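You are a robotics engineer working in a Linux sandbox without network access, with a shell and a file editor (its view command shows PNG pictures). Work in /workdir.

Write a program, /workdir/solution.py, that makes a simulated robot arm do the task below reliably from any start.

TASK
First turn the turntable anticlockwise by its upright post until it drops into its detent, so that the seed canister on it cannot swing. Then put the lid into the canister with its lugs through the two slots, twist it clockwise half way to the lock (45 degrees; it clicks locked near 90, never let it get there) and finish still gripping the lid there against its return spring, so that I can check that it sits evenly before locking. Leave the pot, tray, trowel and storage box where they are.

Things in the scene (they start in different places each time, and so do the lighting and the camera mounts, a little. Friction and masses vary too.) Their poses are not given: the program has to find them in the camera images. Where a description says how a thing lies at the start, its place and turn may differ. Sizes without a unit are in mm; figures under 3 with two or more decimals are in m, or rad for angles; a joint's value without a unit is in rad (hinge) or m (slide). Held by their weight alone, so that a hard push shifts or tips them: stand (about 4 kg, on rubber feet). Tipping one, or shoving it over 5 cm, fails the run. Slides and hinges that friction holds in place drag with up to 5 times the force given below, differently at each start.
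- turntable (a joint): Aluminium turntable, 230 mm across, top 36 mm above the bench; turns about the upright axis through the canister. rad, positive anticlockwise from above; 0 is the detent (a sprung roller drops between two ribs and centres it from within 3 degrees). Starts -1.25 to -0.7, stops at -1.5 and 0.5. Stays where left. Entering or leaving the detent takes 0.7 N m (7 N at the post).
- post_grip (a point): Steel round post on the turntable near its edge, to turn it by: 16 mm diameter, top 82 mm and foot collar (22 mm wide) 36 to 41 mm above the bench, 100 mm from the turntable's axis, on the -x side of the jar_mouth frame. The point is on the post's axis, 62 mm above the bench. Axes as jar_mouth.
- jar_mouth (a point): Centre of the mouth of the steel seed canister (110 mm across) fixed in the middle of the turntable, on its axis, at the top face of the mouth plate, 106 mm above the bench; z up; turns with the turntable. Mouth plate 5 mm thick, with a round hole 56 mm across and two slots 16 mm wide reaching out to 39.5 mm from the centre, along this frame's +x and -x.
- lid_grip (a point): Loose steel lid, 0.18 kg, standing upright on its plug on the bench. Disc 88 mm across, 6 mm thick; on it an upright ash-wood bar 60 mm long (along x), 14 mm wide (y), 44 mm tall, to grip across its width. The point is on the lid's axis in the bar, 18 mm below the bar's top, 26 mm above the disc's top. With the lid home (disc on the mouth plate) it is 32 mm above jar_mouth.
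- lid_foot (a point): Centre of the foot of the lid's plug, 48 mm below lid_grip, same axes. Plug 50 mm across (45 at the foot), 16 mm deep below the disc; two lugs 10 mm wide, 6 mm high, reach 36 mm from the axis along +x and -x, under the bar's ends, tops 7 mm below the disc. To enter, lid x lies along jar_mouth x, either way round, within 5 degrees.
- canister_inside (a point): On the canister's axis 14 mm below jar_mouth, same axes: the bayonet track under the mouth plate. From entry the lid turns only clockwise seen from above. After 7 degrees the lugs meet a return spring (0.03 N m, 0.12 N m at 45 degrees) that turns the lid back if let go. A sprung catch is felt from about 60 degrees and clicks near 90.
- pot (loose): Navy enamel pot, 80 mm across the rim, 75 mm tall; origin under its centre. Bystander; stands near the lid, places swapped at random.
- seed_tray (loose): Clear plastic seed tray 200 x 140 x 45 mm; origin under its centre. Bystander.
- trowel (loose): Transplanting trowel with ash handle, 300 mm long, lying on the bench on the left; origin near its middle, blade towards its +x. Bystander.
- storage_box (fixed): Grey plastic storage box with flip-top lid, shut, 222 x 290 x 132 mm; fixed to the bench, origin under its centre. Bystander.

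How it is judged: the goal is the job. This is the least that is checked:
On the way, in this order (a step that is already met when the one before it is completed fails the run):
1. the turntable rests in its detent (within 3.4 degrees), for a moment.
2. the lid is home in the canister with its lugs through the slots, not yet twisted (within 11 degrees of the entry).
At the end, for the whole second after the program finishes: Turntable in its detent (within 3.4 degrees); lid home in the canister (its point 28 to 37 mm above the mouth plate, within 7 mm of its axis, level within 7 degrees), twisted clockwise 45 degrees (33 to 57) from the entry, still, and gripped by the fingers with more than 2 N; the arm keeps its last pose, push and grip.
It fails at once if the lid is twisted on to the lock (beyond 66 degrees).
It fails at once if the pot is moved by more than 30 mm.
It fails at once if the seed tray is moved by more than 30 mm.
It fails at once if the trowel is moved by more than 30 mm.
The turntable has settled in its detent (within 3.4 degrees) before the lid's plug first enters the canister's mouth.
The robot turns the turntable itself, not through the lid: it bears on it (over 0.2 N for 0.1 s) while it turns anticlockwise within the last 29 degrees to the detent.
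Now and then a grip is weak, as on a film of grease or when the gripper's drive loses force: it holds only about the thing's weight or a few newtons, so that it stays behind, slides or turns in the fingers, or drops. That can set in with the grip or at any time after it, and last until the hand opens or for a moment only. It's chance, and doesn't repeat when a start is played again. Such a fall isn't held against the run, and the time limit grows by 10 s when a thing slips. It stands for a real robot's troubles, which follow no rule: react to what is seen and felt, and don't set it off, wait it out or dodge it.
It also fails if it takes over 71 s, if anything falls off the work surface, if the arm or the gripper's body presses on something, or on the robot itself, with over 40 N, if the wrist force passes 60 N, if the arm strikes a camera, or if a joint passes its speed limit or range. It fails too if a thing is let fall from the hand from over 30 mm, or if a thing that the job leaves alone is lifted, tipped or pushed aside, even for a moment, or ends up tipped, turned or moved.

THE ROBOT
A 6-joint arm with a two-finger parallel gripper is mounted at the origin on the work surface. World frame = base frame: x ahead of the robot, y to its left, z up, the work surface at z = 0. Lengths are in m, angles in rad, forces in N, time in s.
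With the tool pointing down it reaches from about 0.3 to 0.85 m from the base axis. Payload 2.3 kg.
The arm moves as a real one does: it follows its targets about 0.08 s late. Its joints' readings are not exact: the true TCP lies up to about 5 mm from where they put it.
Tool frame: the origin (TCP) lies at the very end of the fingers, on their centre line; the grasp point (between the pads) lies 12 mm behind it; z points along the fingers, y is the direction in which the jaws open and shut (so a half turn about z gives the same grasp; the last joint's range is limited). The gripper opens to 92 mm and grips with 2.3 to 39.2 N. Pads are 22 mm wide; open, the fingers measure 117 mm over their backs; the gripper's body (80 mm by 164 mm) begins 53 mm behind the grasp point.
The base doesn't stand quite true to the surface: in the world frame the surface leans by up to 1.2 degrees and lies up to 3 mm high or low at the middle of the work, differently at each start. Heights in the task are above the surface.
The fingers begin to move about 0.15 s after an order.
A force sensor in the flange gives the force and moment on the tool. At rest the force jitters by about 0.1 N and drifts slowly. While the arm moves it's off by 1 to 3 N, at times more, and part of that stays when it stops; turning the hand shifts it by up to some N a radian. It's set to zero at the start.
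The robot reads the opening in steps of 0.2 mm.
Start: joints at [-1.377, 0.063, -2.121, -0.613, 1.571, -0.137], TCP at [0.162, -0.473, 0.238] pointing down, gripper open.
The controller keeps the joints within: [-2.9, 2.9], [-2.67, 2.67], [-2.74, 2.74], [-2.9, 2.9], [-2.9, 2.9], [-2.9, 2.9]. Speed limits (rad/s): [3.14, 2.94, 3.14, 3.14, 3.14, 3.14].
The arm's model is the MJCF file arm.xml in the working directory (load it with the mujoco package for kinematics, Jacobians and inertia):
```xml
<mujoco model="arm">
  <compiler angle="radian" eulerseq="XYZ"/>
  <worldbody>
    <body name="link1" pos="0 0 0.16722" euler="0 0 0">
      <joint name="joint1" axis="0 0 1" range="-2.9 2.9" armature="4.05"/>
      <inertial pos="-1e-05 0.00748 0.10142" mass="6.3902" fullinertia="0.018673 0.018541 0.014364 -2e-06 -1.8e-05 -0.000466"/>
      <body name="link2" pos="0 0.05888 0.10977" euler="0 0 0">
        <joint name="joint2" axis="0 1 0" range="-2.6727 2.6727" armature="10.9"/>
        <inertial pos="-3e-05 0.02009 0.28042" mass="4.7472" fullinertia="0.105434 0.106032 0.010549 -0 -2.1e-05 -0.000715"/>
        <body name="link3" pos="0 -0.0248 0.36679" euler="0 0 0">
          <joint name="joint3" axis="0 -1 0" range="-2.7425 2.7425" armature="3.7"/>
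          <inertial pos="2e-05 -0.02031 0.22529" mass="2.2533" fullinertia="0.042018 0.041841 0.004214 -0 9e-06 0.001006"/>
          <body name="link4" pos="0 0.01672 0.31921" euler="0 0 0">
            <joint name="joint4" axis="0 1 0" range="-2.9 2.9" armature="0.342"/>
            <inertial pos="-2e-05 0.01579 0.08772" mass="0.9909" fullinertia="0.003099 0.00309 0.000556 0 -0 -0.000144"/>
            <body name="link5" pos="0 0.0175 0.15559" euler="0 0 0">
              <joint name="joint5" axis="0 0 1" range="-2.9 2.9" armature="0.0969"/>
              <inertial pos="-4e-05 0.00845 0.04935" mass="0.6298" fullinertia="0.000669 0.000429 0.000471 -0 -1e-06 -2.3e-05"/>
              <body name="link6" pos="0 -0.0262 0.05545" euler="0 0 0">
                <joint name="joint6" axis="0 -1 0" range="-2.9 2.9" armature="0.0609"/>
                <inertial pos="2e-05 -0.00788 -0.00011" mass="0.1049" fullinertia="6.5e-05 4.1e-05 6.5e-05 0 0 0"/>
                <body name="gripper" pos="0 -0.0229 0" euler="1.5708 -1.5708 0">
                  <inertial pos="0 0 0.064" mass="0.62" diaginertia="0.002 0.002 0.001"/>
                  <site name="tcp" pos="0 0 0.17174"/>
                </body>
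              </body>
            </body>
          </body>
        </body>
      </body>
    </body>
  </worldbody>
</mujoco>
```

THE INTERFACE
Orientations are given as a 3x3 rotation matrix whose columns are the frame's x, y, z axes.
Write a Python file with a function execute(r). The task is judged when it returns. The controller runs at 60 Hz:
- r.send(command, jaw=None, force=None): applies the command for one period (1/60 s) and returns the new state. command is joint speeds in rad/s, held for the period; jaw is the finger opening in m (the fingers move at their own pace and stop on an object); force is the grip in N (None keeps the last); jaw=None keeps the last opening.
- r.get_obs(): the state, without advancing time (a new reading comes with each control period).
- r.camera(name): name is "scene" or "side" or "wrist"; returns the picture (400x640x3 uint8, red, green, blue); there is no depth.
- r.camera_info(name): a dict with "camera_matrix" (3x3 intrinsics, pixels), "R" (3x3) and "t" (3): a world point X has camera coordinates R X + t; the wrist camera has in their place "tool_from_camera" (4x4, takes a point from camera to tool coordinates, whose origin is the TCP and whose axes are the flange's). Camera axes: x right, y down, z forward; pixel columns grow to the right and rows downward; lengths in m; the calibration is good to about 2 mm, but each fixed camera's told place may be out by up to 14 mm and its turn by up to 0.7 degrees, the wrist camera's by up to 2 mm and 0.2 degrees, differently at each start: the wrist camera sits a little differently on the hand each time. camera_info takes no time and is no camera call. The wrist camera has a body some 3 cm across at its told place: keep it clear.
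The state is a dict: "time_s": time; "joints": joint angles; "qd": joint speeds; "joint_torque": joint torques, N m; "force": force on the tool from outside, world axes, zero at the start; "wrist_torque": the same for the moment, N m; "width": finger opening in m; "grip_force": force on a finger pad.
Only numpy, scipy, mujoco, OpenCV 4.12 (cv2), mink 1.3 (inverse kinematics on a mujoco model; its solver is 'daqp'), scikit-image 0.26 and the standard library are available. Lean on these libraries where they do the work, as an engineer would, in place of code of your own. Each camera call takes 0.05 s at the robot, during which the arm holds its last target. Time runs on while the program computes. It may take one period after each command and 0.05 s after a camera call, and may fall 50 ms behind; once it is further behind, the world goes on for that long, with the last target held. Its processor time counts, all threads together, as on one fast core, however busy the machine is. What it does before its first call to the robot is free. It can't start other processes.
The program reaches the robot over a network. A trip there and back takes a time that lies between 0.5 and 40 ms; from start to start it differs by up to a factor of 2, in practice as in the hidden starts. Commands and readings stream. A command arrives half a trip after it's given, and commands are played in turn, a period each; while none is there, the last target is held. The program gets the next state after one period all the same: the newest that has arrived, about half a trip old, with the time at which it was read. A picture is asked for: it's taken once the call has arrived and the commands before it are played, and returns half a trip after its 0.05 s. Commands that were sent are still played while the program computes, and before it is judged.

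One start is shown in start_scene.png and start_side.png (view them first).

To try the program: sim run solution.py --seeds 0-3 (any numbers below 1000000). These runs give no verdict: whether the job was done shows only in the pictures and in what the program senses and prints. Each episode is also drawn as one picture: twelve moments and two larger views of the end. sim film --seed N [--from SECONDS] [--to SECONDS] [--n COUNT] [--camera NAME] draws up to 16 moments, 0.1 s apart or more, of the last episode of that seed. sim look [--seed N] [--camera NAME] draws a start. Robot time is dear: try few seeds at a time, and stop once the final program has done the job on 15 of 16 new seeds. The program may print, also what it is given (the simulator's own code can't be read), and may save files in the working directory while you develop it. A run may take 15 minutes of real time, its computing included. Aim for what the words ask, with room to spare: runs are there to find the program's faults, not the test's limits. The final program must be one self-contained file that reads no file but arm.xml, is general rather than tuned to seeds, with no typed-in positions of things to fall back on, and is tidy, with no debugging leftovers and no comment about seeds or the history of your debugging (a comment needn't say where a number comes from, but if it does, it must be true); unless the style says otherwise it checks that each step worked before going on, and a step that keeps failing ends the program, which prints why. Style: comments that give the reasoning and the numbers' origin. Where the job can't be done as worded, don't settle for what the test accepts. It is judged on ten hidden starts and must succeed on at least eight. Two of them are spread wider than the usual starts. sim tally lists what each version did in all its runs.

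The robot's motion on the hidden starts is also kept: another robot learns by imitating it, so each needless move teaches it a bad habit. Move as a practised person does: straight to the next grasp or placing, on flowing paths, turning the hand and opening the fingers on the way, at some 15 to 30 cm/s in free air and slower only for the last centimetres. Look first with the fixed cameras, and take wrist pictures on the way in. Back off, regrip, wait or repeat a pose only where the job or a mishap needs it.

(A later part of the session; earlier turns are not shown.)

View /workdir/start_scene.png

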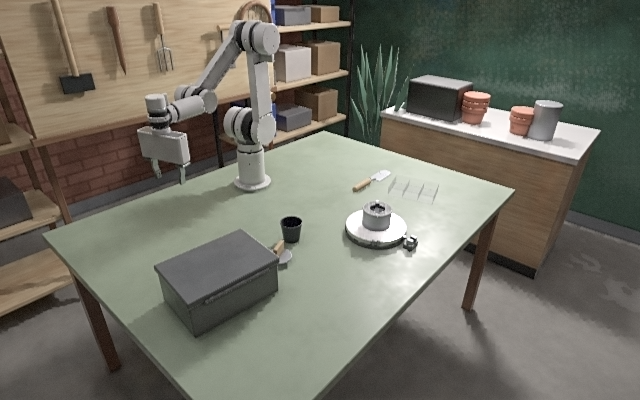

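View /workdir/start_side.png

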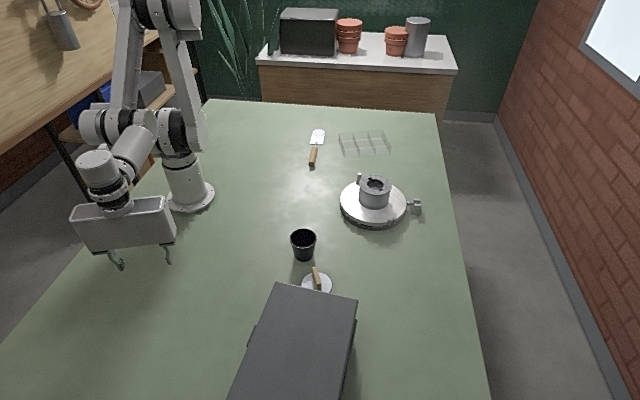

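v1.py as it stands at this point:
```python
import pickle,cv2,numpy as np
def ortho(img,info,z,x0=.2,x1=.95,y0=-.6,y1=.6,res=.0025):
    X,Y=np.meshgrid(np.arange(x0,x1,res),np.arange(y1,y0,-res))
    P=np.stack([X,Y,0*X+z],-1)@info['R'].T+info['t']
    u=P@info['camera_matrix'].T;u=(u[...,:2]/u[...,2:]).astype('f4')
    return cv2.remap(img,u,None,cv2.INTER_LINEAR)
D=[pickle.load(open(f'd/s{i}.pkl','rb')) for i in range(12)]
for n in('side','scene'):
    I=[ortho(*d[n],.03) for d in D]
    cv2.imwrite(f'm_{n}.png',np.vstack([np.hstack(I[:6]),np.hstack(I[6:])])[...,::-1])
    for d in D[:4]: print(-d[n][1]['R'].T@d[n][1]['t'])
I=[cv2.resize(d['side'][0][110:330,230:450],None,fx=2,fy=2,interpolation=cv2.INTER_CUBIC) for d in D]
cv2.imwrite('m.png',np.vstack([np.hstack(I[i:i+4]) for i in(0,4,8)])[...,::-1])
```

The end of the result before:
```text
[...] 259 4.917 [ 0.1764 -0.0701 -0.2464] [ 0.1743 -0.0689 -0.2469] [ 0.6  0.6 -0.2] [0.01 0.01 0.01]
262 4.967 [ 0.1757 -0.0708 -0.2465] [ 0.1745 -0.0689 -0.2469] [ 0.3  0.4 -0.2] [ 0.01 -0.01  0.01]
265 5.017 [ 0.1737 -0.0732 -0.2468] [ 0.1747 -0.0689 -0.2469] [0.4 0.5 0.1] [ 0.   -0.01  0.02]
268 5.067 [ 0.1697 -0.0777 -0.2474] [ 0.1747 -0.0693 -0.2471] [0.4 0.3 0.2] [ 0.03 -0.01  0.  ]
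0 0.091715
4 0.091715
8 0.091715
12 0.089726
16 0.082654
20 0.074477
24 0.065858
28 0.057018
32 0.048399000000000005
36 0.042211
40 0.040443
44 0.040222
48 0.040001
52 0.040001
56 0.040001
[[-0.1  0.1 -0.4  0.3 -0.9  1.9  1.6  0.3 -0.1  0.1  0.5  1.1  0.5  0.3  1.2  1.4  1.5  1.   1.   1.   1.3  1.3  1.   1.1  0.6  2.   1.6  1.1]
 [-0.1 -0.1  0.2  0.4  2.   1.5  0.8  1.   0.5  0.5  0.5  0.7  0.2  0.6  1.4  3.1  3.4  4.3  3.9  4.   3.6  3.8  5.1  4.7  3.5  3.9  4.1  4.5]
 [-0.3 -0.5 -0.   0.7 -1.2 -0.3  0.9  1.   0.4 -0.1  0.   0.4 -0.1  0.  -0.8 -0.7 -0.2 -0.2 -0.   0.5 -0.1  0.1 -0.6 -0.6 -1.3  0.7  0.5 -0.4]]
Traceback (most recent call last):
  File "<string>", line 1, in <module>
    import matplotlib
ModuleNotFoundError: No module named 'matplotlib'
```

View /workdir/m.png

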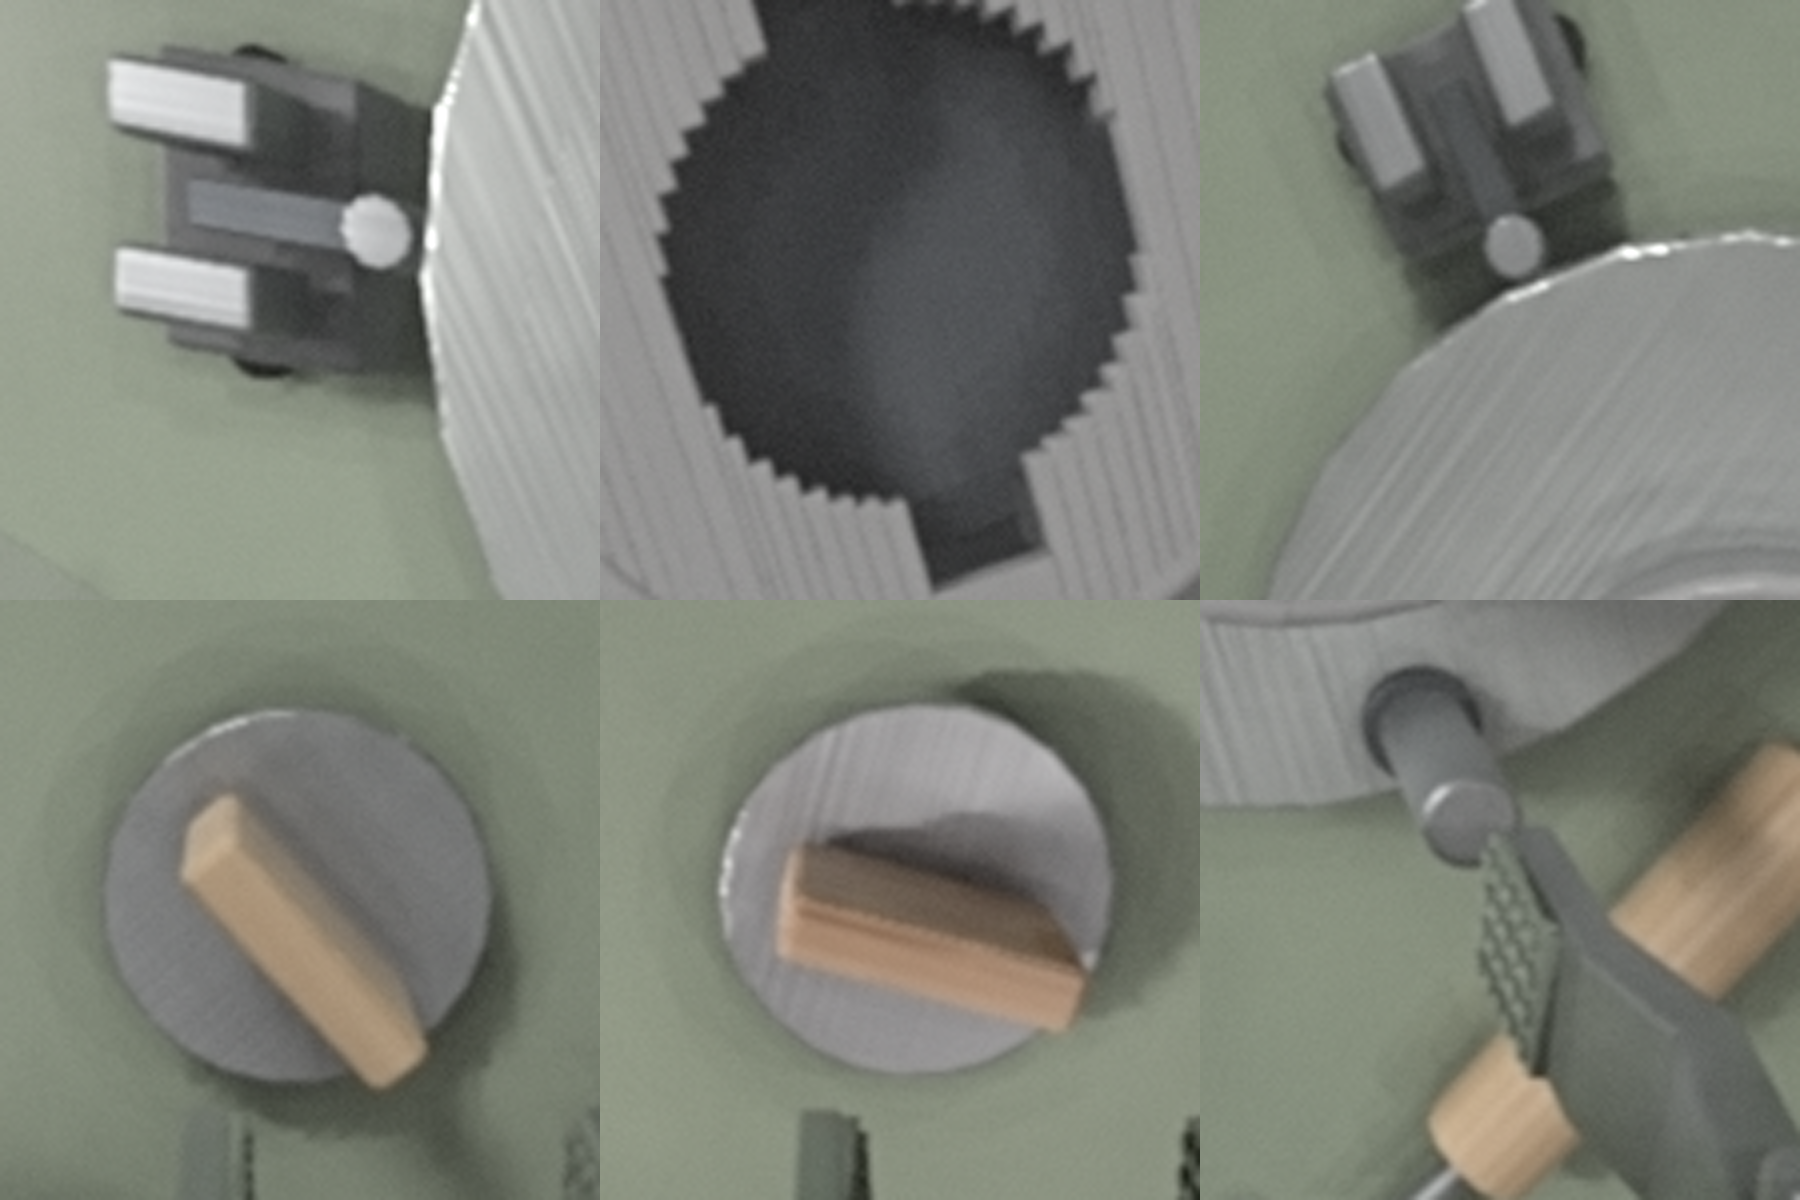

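```bash
cd /workdir; cat > p_head.py <<'E'
"""Turn the turntable into its detent, then insert the bayonet lid and hold it half twisted.

The fixed cameras say roughly where things are (they can be 3 cm out). Wrist pictures taken on
the way in give exact poses, by fitting each thing's known outline to the picture's edges.
Contact is made by feel. Units are m, rad, N and s.

A pose is (x, y, z, tilt about x, tilt about y, yaw) with its own z up. The hand's pose is the
tool frame flipped about x, so a hand pointing down on an upright thing shares its three angles.
"""
import cv2
import mink
import mujoco
import numpy as np
from scipy.interpolate import BSpline, CubicHermiteSpline
from scipy.ndimage import minimum_filter1d
from scipy.spatial.transform import Rotation

cv2.setNumThreads(1)  # all threads' time counts, so more of them gain nothing

# Sizes from the task. The turntable's frame is on its axis at bench height, axes as jar_mouth.
TABLE_R, TABLE_Z = 0.115, 0.036
CAN_R, MOUTH_Z = 0.055, 0.106
SLOT_HALF, SLOT_END = 0.008, 0.0395
POST_ARM, POST_R, POST_Z = 0.100, 0.008, 0.082
# The lid's frame is lid_foot.
DISC_R, PLUG_DEPTH, DISC_Z = 0.044, 0.016, 0.022
BAR_X, BAR_Y, BAR_Z = 0.030, 0.007, 0.066
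BAR_MID = (DISC_Z + BAR_Z) / 2
TWIST = np.radians(45)
# Measured in wrist pictures: the hole's stepped edge lies on average a little outside its nominal
# 28 mm; the detent's roller and the tops of its two guide cheeks, with x towards the roller.
HOLE_R = 0.029
ROLLER_X, ROLLER_R, ROLLER_Z = 0.124, 0.006, 0.036
CHEEK_X, CHEEK_Y, CHEEK_Z = (0.14, 0.165), (0.012, 0.024), 0.06

DT = 1 / 60
UP = np.array([0.0, 0.0, 1.0])
FLIP = np.diag([1.0, -1.0, -1.0, 1.0])
LIGHT, GREEN, WOOD = range(3)  # the channels in which edges are sought


class Failure(Exception):
    """A step that cannot be completed; the message says why."""


# ---------------------------------------------------------------- geometry

def matrix(pose):
    c, s = np.cos(pose[5]), np.sin(pose[5])
    T = np.eye(4)
    T[:3, :3] = cv2.Rodrigues(np.array([pose[3], pose[4], 0.0]))[0] @ [[c, -s, 0], [s, c, 0], [0, 0, 1]]
    T[:3, 3] = pose[:3]
    return T


def pose_of(T, near_yaw=0.0):
    """Inverse of matrix(), with the yaw unwrapped to lie near near_yaw."""
    axis = np.array([-T[1, 2], T[0, 2], 0.0])
    sine = np.linalg.norm(axis)
    tilt = axis * np.arctan2(sine, T[2, 2]) / max(sine, 1e-12)
    flat = Rotation.from_rotvec(-tilt).as_matrix() @ T[:3, :3]
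    return np.r_[T[:3, 3], tilt[:2], nearest(np.arctan2(flat[1, 0], flat[0, 0]), near_yaw)]


def nearest(angle, to, period=2 * np.pi):
    return angle - period * np.round((angle - to) / period)


def place(pose, points):
    T = matrix(pose)
    return np.asarray(points) @ T[:3, :3].T + T[:3, 3]


def shifted(pose, x=0.0, y=0.0, z=0.0):
    """The pose moved along its own axes."""
    return np.r_[place(pose, [x, y, z]), pose[3:]]


def with_yaw(pose, yaw):
    return np.r_[pose[:5], yaw]


def at_height(pose, z):
    return np.r_[pose[:2], z, pose[3:]]


def spun(points, angles):
    """The points turned about z by each of the angles: (angles, points, 3)."""
    return points @ Rotation.from_rotvec(np.outer(angles, UP)).as_matrix().transpose(0, 2, 1)


def lattice(xs, ys, zs):
    return np.stack(np.meshgrid(xs, ys, zs), -1).reshape(-1, 3)


# An outline is an array of rows (point, tangent, channel, sign). It runs anticlockwise as the
# camera sees it; sign is +1 where the channel rises outwards, -1 where it falls, 0 if unknown.

def arc(radius, z, channel, sign, count, x=0.0, span=(0, 2 * np.pi)):
    a = span[0] + (np.arange(count) + 0.5) / count * (span[1] - span[0])
    c, s, one = np.cos(a), np.sin(a), np.ones(count)
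    return np.c_[x + radius * c, radius * s, z * one, -s, c, 0 * one, channel * one, sign * one]


def polyline(corners, channel, sign, spacing=0.0025):
    rows = []
    for a, b in zip(np.array(corners[:-1]), np.array(corners[1:])):
        length = np.linalg.norm(b - a)
        along = np.linspace(0, 1, int(length / spacing) + 2)[1:-1, None]
        rows.append(np.c_[a + along * (b - a), np.tile([*(b - a) / length, channel, sign], (len(along), 1))])
    return np.vstack(rows)


def rectangle(xs, ys, z):
    return [(xs[i], ys[j], z) for i, j in ((0, 0), (1, 0), (1, 1), (0, 1), (0, 0))]


def turntable_outline():
    """The dark keyhole in the mouth plate, the grey rim on the green bench, and the post's top."""
    gap = 1.3 * np.arcsin(SLOT_HALF / HOLE_R)  # keeps clear of the slots' corners
    parts = [arc(TABLE_R, TABLE_Z, GREEN, 1, 90), arc(POST_R, POST_Z, LIGHT, 0, 14, x=-POST_ARM)]
    for side, start in ((1, 0.0), (-1, np.pi)):
        slot = rectangle(side * np.array([HOLE_R, SLOT_END]), side * np.array([-SLOT_HALF, SLOT_HALF]), MOUTH_Z)
        parts.append(polyline(slot[:4], LIGHT, 1, spacing=0.002))
        parts.append(arc(HOLE_R, MOUTH_Z, LIGHT, 1, 36, span=(start + gap, start + np.pi - gap)))
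    return np.vstack(parts)


TURNTABLE = turntable_outline()
DETENT = np.vstack([arc(ROLLER_R, ROLLER_Z, LIGHT, -1, 40, x=ROLLER_X),
                    polyline(rectangle(CHEEK_X, CHEEK_Y, CHEEK_Z), LIGHT, -1),
                    polyline(rectangle(CHEEK_X, (-CHEEK_Y[1], -CHEEK_Y[0]), CHEEK_Z), LIGHT, -1)])
BAR_CORNERS = lattice((-BAR_X, BAR_X), (-BAR_Y, BAR_Y), (DISC_Z, BAR_Z))


# ---------------------------------------------------------------- vision

class View:
    """A picture with its camera's pose, split into brightness, greenness and wood colour."""

    def __init__(self, rgb, K, camera_from_world):
        self.K, self.R, self.t = np.asarray(K), camera_from_world[:3, :3], camera_from_world[:3, 3]
        self.eye = -self.R.T @ self.t
        red, green, blue = cv2.split(cv2.GaussianBlur(rgb.astype(np.float32), (0, 0), 0.7))
        total = red + green + blue + 30  # the offset tames the noise in dark places
        # Colour ratios ignore shading. Each channel is scaled so that a clear edge is a step of about 1.
        self.channels = cv2.merge([np.sqrt(total) / 7, (2 * green - red - blue) / total * 10,
                                   np.clip((red - green) / total * 16, 0.1, 1.1)])
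        self.hidden = np.zeros(rgb.shape[:2], np.uint8)

    def project(self, points):
        pixels = (points @ self.R.T + self.t) @ self.K.T
        return pixels[..., :2] / np.maximum(pixels[..., 2:], 1e-3)

    def on_plane(self, pixel, z):
        ray = self.R.T @ np.linalg.solve(self.K, [*pixel, 1.0])
        return self.eye + ray * (z - self.eye[2]) / ray[2]

    def sample(self, pixels):
        return cv2.remap(self.channels, pixels.astype(np.float32), None, cv2.INTER_LINEAR,
                         borderMode=cv2.BORDER_REPLICATE)

    def shows(self, pixels):
        return cv2.remap(self.hidden, pixels.astype(np.float32), None, cv2.INTER_NEAREST, borderValue=1) == 0

    def hull(self, points):
        return cv2.convexHull(self.project(points).astype(np.float32))

    def hide(self, points):
        cv2.fillConvexPoly(self.hidden, self.hull(points).round().astype(np.int32), 1)

    def normals(self, points, ahead):
        """Pixels of outline points and their outward normals, given points just ahead on the outline."""
        pixels = self.project(points)
        along = self.project(ahead) - pixels
        along /= np.linalg.norm(along, axis=-1, keepdims=True) + 1e-12
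        return pixels, along[..., ::-1] * [1, -1]


def find_edges(view, pose, outline, reach):
    """For each outline point, the best edge within reach pixels along its normal.

    Returns the pixels, normals, offsets of the edges, which points are in view, which have an edge.
    """
    points = outline[:, :3]
    pixels, normals = view.normals(place(pose, points), place(pose, points + 1e-4 * outline[:, 3:6]))
    steps = np.arange(-reach - 2, reach + 3)
    rows = np.arange(len(outline))
    profile = view.sample(pixels[:, None] + steps[:, None] * normals[:, None])[rows, :, outline[:, 6].astype(int)]
    slope = (profile[:, 2:] - profile[:, :-2]) / 2
    slope = np.where(outline[:, 7:] == 0, np.abs(slope), slope * outline[:, 7:])
    best = 1 + np.argmax(slope[:, 1:-1] * (1 - 0.5 * (steps[2:-2] / reach) ** 2), axis=1)  # nearer is likelier
    before, peak, after = (slope[rows, best + i] for i in (-1, 0, 1))
    fraction = np.clip((after - before) / np.maximum(2 * (2 * peak - before - after), 1e-6), -1, 1)
    shown = view.shows(pixels[None])[0]
    return pixels, normals, steps[best + 1] + fraction, shown, shown & (peak > 0.04)


def fit(view, outline_at, guess, spread, reaches=(10, 6, 3, 2)):
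    """Fit a pose to the edges by robust Gauss-Newton steps, with a narrowing search.

    spread is how far each pose entry is expected to lie from the guess. Returns the pose and its
    support: the share of the outline in view that has an edge within 1.5 pixels.
    """
    pose = np.array(guess, float)
    prior = np.diag(1 / np.square(spread))
    for reach in reaches:
        outline = outline_at(pose)
        pixels, normals, offsets, _, found = find_edges(view, pose, outline, reach)
        J = np.stack([((view.project(place(pose + nudge, outline[:, :3])) - pixels) * normals).sum(1) / 1e-5
                      for nudge in 1e-5 * np.eye(6)], 1)
        step = np.zeros(6)
        for scale in (reach, reach / 2, reach / 4, reach / 4):
            weighted = J.T * found / (1 + ((offsets - J @ step) / scale) ** 2)
            step = np.linalg.solve(weighted @ J + prior, weighted @ offsets + prior @ (guess - pose))
        pose += step
    _, _, offsets, shown, found = find_edges(view, pose, outline_at(pose), 3)
    return pose, np.sum(found & (np.abs(offsets) < 1.5)) / max(shown.sum(), 30)


def circle_votes(view, grid, z, radii):
    """Hough votes over a grid of bench positions for level circles at height z, whatever their shade."""
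    cell = grid[0, 1, 0] - grid[0, 0, 0]
    plan = view.sample(view.project(grid + z * UP))[..., :WOOD]
    gx, gy = cv2.Sobel(plan, -1, 1, 0, scale=1 / 8), cv2.Sobel(plan, -1, 0, 1, scale=1 / 8)
    xx, yy, xy = (np.einsum("ijk,ijk->ij", a, b) for a, b in ((gx, gx), (gy, gy), (gx, gy)))
    energy = xx + yy + 0.06 ** 2  # edges well above the noise count alike
    votes = 0
    for radius in radii:
        half = int(radius / cell) + 3
        y, x = np.mgrid[-half:half + 1, -half:half + 1]
        ring = np.exp(-0.5 * (np.hypot(x, y) - radius / cell) ** 2)
        ring *= np.sqrt(radius / TABLE_R) / ring.sum()  # a larger circle is less likely by chance
        twice = 2 * np.arctan2(y, x)
        votes += cv2.filter2D((xx - yy) / energy, -1, ring * np.cos(twice), borderType=cv2.BORDER_CONSTANT)
        votes += cv2.filter2D(2 * xy / energy, -1, ring * np.sin(twice), borderType=cv2.BORDER_CONSTANT)
    return votes


def spot_turntable(views, low, high, cell):
    """Rough centre of the turntable between two corners: the first view's best that the others bear out."""
    x, y = np.meshgrid(np.arange(low[0], high[0], cell), np.arange(low[1], high[1], cell))
    grid = np.dstack([x, y, 0 * x])
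    votes = [circle_votes(v, grid, TABLE_Z, [TABLE_R]) + circle_votes(v, grid, MOUTH_Z, [CAN_R, HOLE_R])
             for v in views]
    slack = np.ones((2 * int(0.035 / cell) + 1,) * 2)  # the fixed cameras disagree by up to about 35 mm
    total = votes[0] + sum(cv2.dilate(v, slack) for v in votes[1:])
    return grid[np.unravel_index(np.argmax(total), total.shape)]


def best_yaw(view, pose, outline, yaws, blur):
    """The yaw at which an outline has most contrast, taken blur pixels to either side; and that contrast."""
    level = with_yaw(pose, 0.0)
    pixels, normals = view.normals(place(level, spun(outline[:, :3], yaws)),
                                   place(level, spun(outline[:, :3] + 1e-4 * outline[:, 3:6], yaws)))
    rise = (view.sample(pixels + blur * normals) - view.sample(pixels - blur * normals))[..., LIGHT]
    score = (np.clip(rise * outline[:, 7], -0.5, 0.5) * view.shows(pixels)).mean(1)
    return yaws[np.argmax(score)], score.max()


def refit_turntable(view, guess, reaches=(10, 6, 3, 2)):
    # The bench leans by up to 1.2 degrees (0.02 rad).
    return fit(view, lambda _: TURNTABLE, guess, [0.01, 0.01, 0.005, 0.015, 0.015, 0.1], reaches)


def measure_turntable(view, near):
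    """The turntable's pose and its support from a wrist picture, given its centre to within 5 cm."""
    margin = TABLE_R + 0.05
    pose = np.r_[spot_turntable([view], near[:2] - margin, near[:2] + margin, 0.003), 0, 0, 0]
    keyhole = TURNTABLE[TURNTABLE[:, 2] == MOUTH_Z]
    pose[5], _ = best_yaw(view, pose, keyhole, np.arange(-np.pi, 0, 0.04), 4)
    pose, _ = refit_turntable(view, pose)
    # The slots look the same after a half turn; only the post tells the two ends apart.
    post = lattice(np.linspace(-0.011, 0.011, 12) - POST_ARM, np.linspace(-0.013, 0.013, 12), [TABLE_Z + 0.005])
    ends = [with_yaw(pose, nearest(pose[5] + turn, near[5])) for turn in (0, np.pi)]
    pose = max(ends, key=lambda p: view.sample(view.project(place(p, post))[None])[..., LIGHT].std())
    return refit_turntable(view, pose, (3, 2))


def measure_detent(view, table):
    """The yaw that the turntable has in its detent (ribs at the roller), or None if it is not seen."""
    # The whole travel is searched: the stops are 1.5 rad before the detent and 0.5 rad past it.
    yaw, _ = best_yaw(view, table, DETENT, table[5] + np.arange(-0.5, 1.55, 0.01), 2.5)
    yaw, contrast = best_yaw(view, table, DETENT, yaw + np.arange(-0.03, 0.03, 0.001), 1)
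    return yaw if contrast > 0.1 else None


def lid_outline(view, pose):
    """The bar's silhouette, and the part of the disc's rim that the bar does not cover."""
    pixels = view.project(place(pose, BAR_CORNERS)).astype(np.float32)
    order = cv2.convexHull(pixels, clockwise=True, returnPoints=False).ravel()
    bar = polyline(BAR_CORNERS[np.r_[order, order[0]]], WOOD, -1, spacing=0.003)
    rim = arc(DISC_R, DISC_Z, GREEN, 1, 72)
    # Where the disc's side faces the camera, its lower edge is the silhouette.
    outward = place(pose, rim[:, :3] * [1, 1, 0]) - pose[:3]
    rim[((view.eye - place(pose, rim[:, :3])) * outward).sum(1) > 0, 2] = PLUG_DEPTH
    # Against steel there is no change of colour, only one of brightness.
    behind = view.sample(view.project(place(pose, rim[:, :3] * [1.2, 1.2, 1]))[None])[0]
    rim[behind[:, GREEN] < 0.35, 6:] = LIGHT, 0
    clear = [cv2.pointPolygonTest(pixels[order], (float(u), float(v)), True) < -3
             for u, v in view.project(place(pose, rim[:, :3]))]
    return np.vstack([bar, rim[clear]])


def spot_lids(view, foot_z=0.0):
    """(score, rough pose) for each wood-coloured patch within reach, read as an upright lid at foot_z.

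    The score, up to 1, asks for the bar's shape and for a disc under it; the trowel's handle has neither.
    """
    wood = ((view.channels[..., WOOD] > 0.55) & (view.hidden == 0)).astype(np.uint8)
    count, labels, stats, centres = cv2.connectedComponentsWithStats(wood)
    body = lattice(np.linspace(-BAR_X, BAR_X, 13), (-BAR_Y, 0, BAR_Y), np.linspace(DISC_Z, BAR_Z, 5))
    yaws = np.arange(0, np.pi, 0.05)
    turned = spun(body, yaws)
    found = []
    for i in 1 + np.flatnonzero(stats[1:, cv2.CC_STAT_AREA] >= 20):
        foot = view.on_plane(centres[i], foot_z + BAR_MID) - BAR_MID * UP
        if foot[0] < 0.1 or not 0.22 < np.hypot(*foot[:2]) < 0.9:
            continue
        cover = view.sample(view.project(foot + turned))[..., WOOD].mean(1)
        pose = np.r_[foot, 0, 0, yaws[np.argmax(cover)]]
        left, top, width, height, area = stats[i]
        patch = np.argwhere(labels[top:top + height, left:left + width] == i)[:, ::-1] + [left, top]
        patch, bar = cv2.convexHull(patch.astype(np.float32)), view.hull(place(pose, BAR_CORNERS))
        shared = min(cv2.intersectConvexConvex(patch, bar)[0], area)
        overlap = shared / (cv2.contourArea(patch) + cv2.contourArea(bar) - shared)
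        disc = view.sample(view.project(place(pose, arc(0.8 * DISC_R, DISC_Z, 0, 0, 36)[:, :3]))[None])[0]
        found.append((np.sqrt(max(overlap, 0)) * np.mean(disc[:, GREEN] < 0.4), pose))
    return found


def refit_lid(view, guess, spread, reaches=(10, 6, 3, 2)):
    return fit(view, lambda pose: lid_outline(view, pose), guess, spread, reaches)


def fixed_view(rgb, info):
    return View(rgb, info["camera_matrix"], np.c_[info["R"], info["t"]])


def wrist_view(rgb, info, hand, width):
    """A wrist picture taken at the given hand pose and opening, with the gripper masked out."""
    view = View(rgb, info["camera_matrix"], np.linalg.inv(matrix(hand) @ FLIP @ info["tool_from_camera"]))
    for side in (1, -1):  # boxes that cover the fingers as they appear in the picture
        pad = lattice((-0.013, 0.013), side * (width / 2 + np.array([-0.002, 0.011])), (-0.002, 0.024))
        root = lattice((-0.016, 0.016), side * (width / 2 + np.array([0.004, 0.022])), (0.05, 0.06))
        view.hide(place(hand, np.vstack([pad, root])))
    view.hide(place(hand, lattice((-0.04, 0.024), (-0.1, 0.1), (0.055, 0.07))))
    return view
E
cat > viz.py <<'E'
import cv2,numpy as np
def draw(S,rgb,view,items,k=2):
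    im=rgb.copy();im[view.hidden>0]=(im[view.hidden>0]*.7+[0,0,70]).astype('u1')
    im=cv2.resize(im,None,fx=k,fy=k,interpolation=cv2.INTER_CUBIC)
    for pose,o in items:
        px,n,off,sh,f=S.find_edges(view,pose,o,3)
        for p,g in zip(px,f&(abs(off)<1.5)):
            if abs(p).max()<2000: cv2.circle(im,tuple(int(round(x)) for x in (p+.5)*k-.5),1,(0,255,0) if g else (255,0,0),-1)
    return im[...,::-1]
def tile(I,n):
    I=list(I)+[0*I[0]]*(-len(I)%n)
    return np.vstack([np.hstack(I[i:i+n]) for i in range(0,len(I),n)])
E
cat > v3.py <<'E'
import p_head as S;from p_head import *;from viz import *
import pickle,glob,time
np.set_printoptions(precision=4,suppress=True,linewidth=170)
for i in range(12):
    d=pickle.load(open(f'd/s{i}.pkl','rb'));t=time.time()
    V=[fixed_view(*d[n]) for n in('side','scene')]
    c=spot_turntable(V,(.15,-.6),(.95,.6),.006);t1=time.time()
    print(i,c[:2],[[(round(float(s),2),*p[[0,1,5]].round(2).tolist()) for s,p in sorted(spot_lids(v),key=lambda a:-a[0])[:2]] for v in V],round(t1-t,3),round(time.time()-t1,3))
D=[pickle.load(open(f,'rb')) for f in sorted(glob.glob('d/w_*'))];I=[];W={}
for k,d in enumerate(D):
    for i in range(5):
        t=time.time();v=wrist_view(d['P'][i][0],d['info'],pose_of(d['P'][i][1]@FLIP),.04)
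        if i<4:
            p,s=measure_turntable(v,np.r_[d['c'],0,0,-1]);y=measure_detent(v,p);it=[(p,TURNTABLE)]+([(with_yaw(p,y),DETENT)] if y else []);W[k,i]=v,p
            _,_,off,_,f=find_edges(v,p,TURNTABLE,3);r=np.hypot(*TURNTABLE[:,:2].T)
            ex=[round(float(np.mean(off[f&m])),2) for m in(r>.114,abs(r-HOLE_R)<1e-6,abs(abs(TURNTABLE[:,1])-.008)<1e-7,abs(abs(TURNTABLE[:,0])-SLOT_END)<1e-7)]
        else:
            y,p=max(spot_lids(v),key=lambda a:a[0]);ex=p;p,s=refit_lid(v,p,[.01,.01,.005,.02,.02,.2]);it=[(p,lid_outline(v,p))]
        print(k,i,p,round(s,2),y,ex,round(time.time()-t,3))
        if k==0 and i!=2:I.append(draw(S,d['P'][i][0],v,it)[:,100:1100])
cv2.imwrite('m.png',tile(I,2))
def tri(a,b):
    A=0;B=0
    for (v,p),px in zip((W[0,1],W[0,3]),((70+(a[0]+.5)/4-.5,(a[1]+.5)/4-.5),(190+(b[0]-1200+.5)/4-.5,(b[1]+.5)/4-.5))):
        Ti=np.linalg.inv(matrix(with_yaw(p,0)));e=Ti[:3]@[*v.eye,1];u=Ti[:3]@[*v.on_plane(px,0),1]-e;u/=np.linalg.norm(u);M=np.eye(3)-np.outer(u,u);A=A+M;B=B+M@e
    return np.linalg.solve(A,B)
r=tri((376,231),(1513,246));a=np.arctan2(r[1],r[0]);print(a)
for x in [r,tri((247,83),(1383,193)),tri((247,148),(1425,177)),tri((110,60),(1331,74)),tri((112,122),(1374,54)),tri((250,265),(1513,127)),tri((250,328),(1553,110)),tri((117,248),(1464,8))]:print(spun(x[None],[-a])[0,0])
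E
python3 v3.py
```

View /workdir/m.png

```text
0 [0.57  0.042] [[(0.75, 0.46, -0.31, 1.5), (0.69, 0.33, 0.28, 1.3)], [(0.59, 0.44, -0.29, 2.0)]] 0.083 0.012
1 [0.486 0.204] [[(0.7, 0.61, -0.31, 0.95), (0.11, 0.34, 0.27, 1.45)], [(0.63, 0.63, -0.31, 2.9)]] 0.066 0.011
2 [0.57 0.03] [[(0.76, 0.68, -0.24, 2.4), (0.11, 0.42, 0.3, 1.55)], [(0.78, 0.67, -0.24, 2.55)]] 0.061 0.012
3 [0.612 0.126] [[(0.68, 0.44, 0.27, 1.85), (0.64, 0.41, -0.21, 2.05)], []] 0.061 0.008
4 [0.516 0.15 ] [[(0.35, 0.48, -0.26, 2.75)], [(0.45, 0.45, -0.24, 2.7)]] 0.049 0.009
5 [0.456 0.252] [[(0.6, 0.51, -0.36, 2.15)], []] 0.046 0.007
6 [0.564 0.12 ] [[(0.76, 0.58, -0.27, 2.35), (0.11, 0.38, 0.25, 1.7)], []] 0.051 0.009
7 [0.486 0.204] [[(0.56, 0.62, -0.3, 0.8)], [(0.73, 0.62, -0.3, 2.95)]] 0.051 0.008
8 [0.528 0.12 ] [[(0.36, 0.37, -0.28, 2.55)], []] 0.054 0.008
9 [0.642 0.012] [[(0.53, 0.59, -0.2, 2.0), (0.14, 0.41, 0.25, 1.8)], [(0.57, 0.6, -0.05, 2.25), (0.51, 0.59, -0.2, 2.25)]] 0.059 0.015
10 [0.51  0.066] [[], [(0.54, 0.39, -0.27, 2.8)]] 0.054 0.008
11 [0.636 0.084] [[(0.4, 0.51, -0.18, 1.0), (0.21, 0.39, 0.28, 1.6)], [(0.8, 0.51, -0.22, 2.9), (0.16, 0.41, 0.23, 1.75)]] 0.068 0.014
0 0 [ 0.4811  0.2278 -0.0042  0.0015  0.0029 -0.3127] 0.1 0.4192608226282706 [nan, 0.21, -0.02, nan] 0.06
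0 1 [ 0.4826  0.228  -0.0013 -0.001  -0.0009  1.9077] 0.06 None [nan, -0.28, -0.26, nan] 0.05
0 2 [ 0.4815  0.2293  0.0005 -0.0032 -0.002  -1.2372] 0.07 None [nan, -1.58, -0.38, nan] 0.049
0 3 [ 0.4783  0.2267 -0.0114 -0.0138 -0.0075 -1.2058] 0.07 None [nan, 0.1, 0.0, nan] 0.047
0 4 [ 0.6125 -0.3009 -0.      0.      0.      0.7   ] 0.0 0.7946009339664359 [ 0.6125 -0.3009 -0.      0.      0.      0.7   ] 0.03
1 0 [ 0.5191  0.0337 -0.007  -0.0073  0.0119  0.5648] 0.13 None [nan, 0.63, nan, nan] 0.052
1 1 [ 0.5199  0.0358 -0.0081 -0.0019 -0.003   1.4998] 0.13 None [nan, 0.63, 0.42, nan] 0.047
1 2 [ 0.5208  0.0385 -0.0102  0.0099 -0.002   1.4097] 0.16 None [nan, 0.25, 0.54, nan] 0.048
1 3 [ 0.5074  0.0346 -0.0339  0.0123 -0.0311 -0.7536] 0.26 None [nan, 0.47, -0.4, nan] 0.052
1 4 [ 0.3779 -0.2966  0.0017 -0.0007 -0.0024  0.7695] 0.07 0.9387151520825816 [ 0.391  -0.3007 -0.      0.      0.      0.55  ] 0.028
2 0 [ 0.5797  0.0352 -0.0296  0.0032 -0.0049 -1.6032] 0.27 None [nan, 0.38, 0.61, nan] 0.051
2 1 [ 0.5797  0.0361 -0.02    0.0035 -0.0036  0.2045] 0.21 None [nan, 0.17, -0.05, 0.0] 0.048
2 2 [ 0.5827  0.0358 -0.0098  0.0049 -0.001  -1.6024] 0.22 None [nan, 0.32, 0.24, nan] 0.051
2 3 [ 0.5694  0.0345 -0.0306  0.0024 -0.0255 -1.5954] 0.18 None [nan, 0.99, 0.45, nan] 0.05
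2 4 [ 0.465  -0.3068 -0.     -0.0008 -0.0004  1.2129] 0.01 0.931150623913807 [ 0.4674 -0.3115 -0.      0.      0.      1.25  ] 0.029
0.2854917170100189
[ 0.1297 -0.      0.0284]
[ 0.1261 -0.0025  0.0979]
[ 0.1374 -0.0007  0.0654]
[ 0.146  -0.0022  0.0933]
[ 0.1606 -0.0006  0.0599]
[0.1551 0.0006 0.0166]
[0.1496 0.0005 0.0313]
[0.1805 0.0015 0.0143]
numpy/_core/fromnumeric.py:3860: RuntimeWarning: Mean of empty slice.
  return _methods._mean(a, axis=axis, dtype=dtype,
numpy/_core/_methods.py:144: RuntimeWarning: invalid value encountered in scalar divide
  ret = ret.dtype.type(ret / rcount)
```

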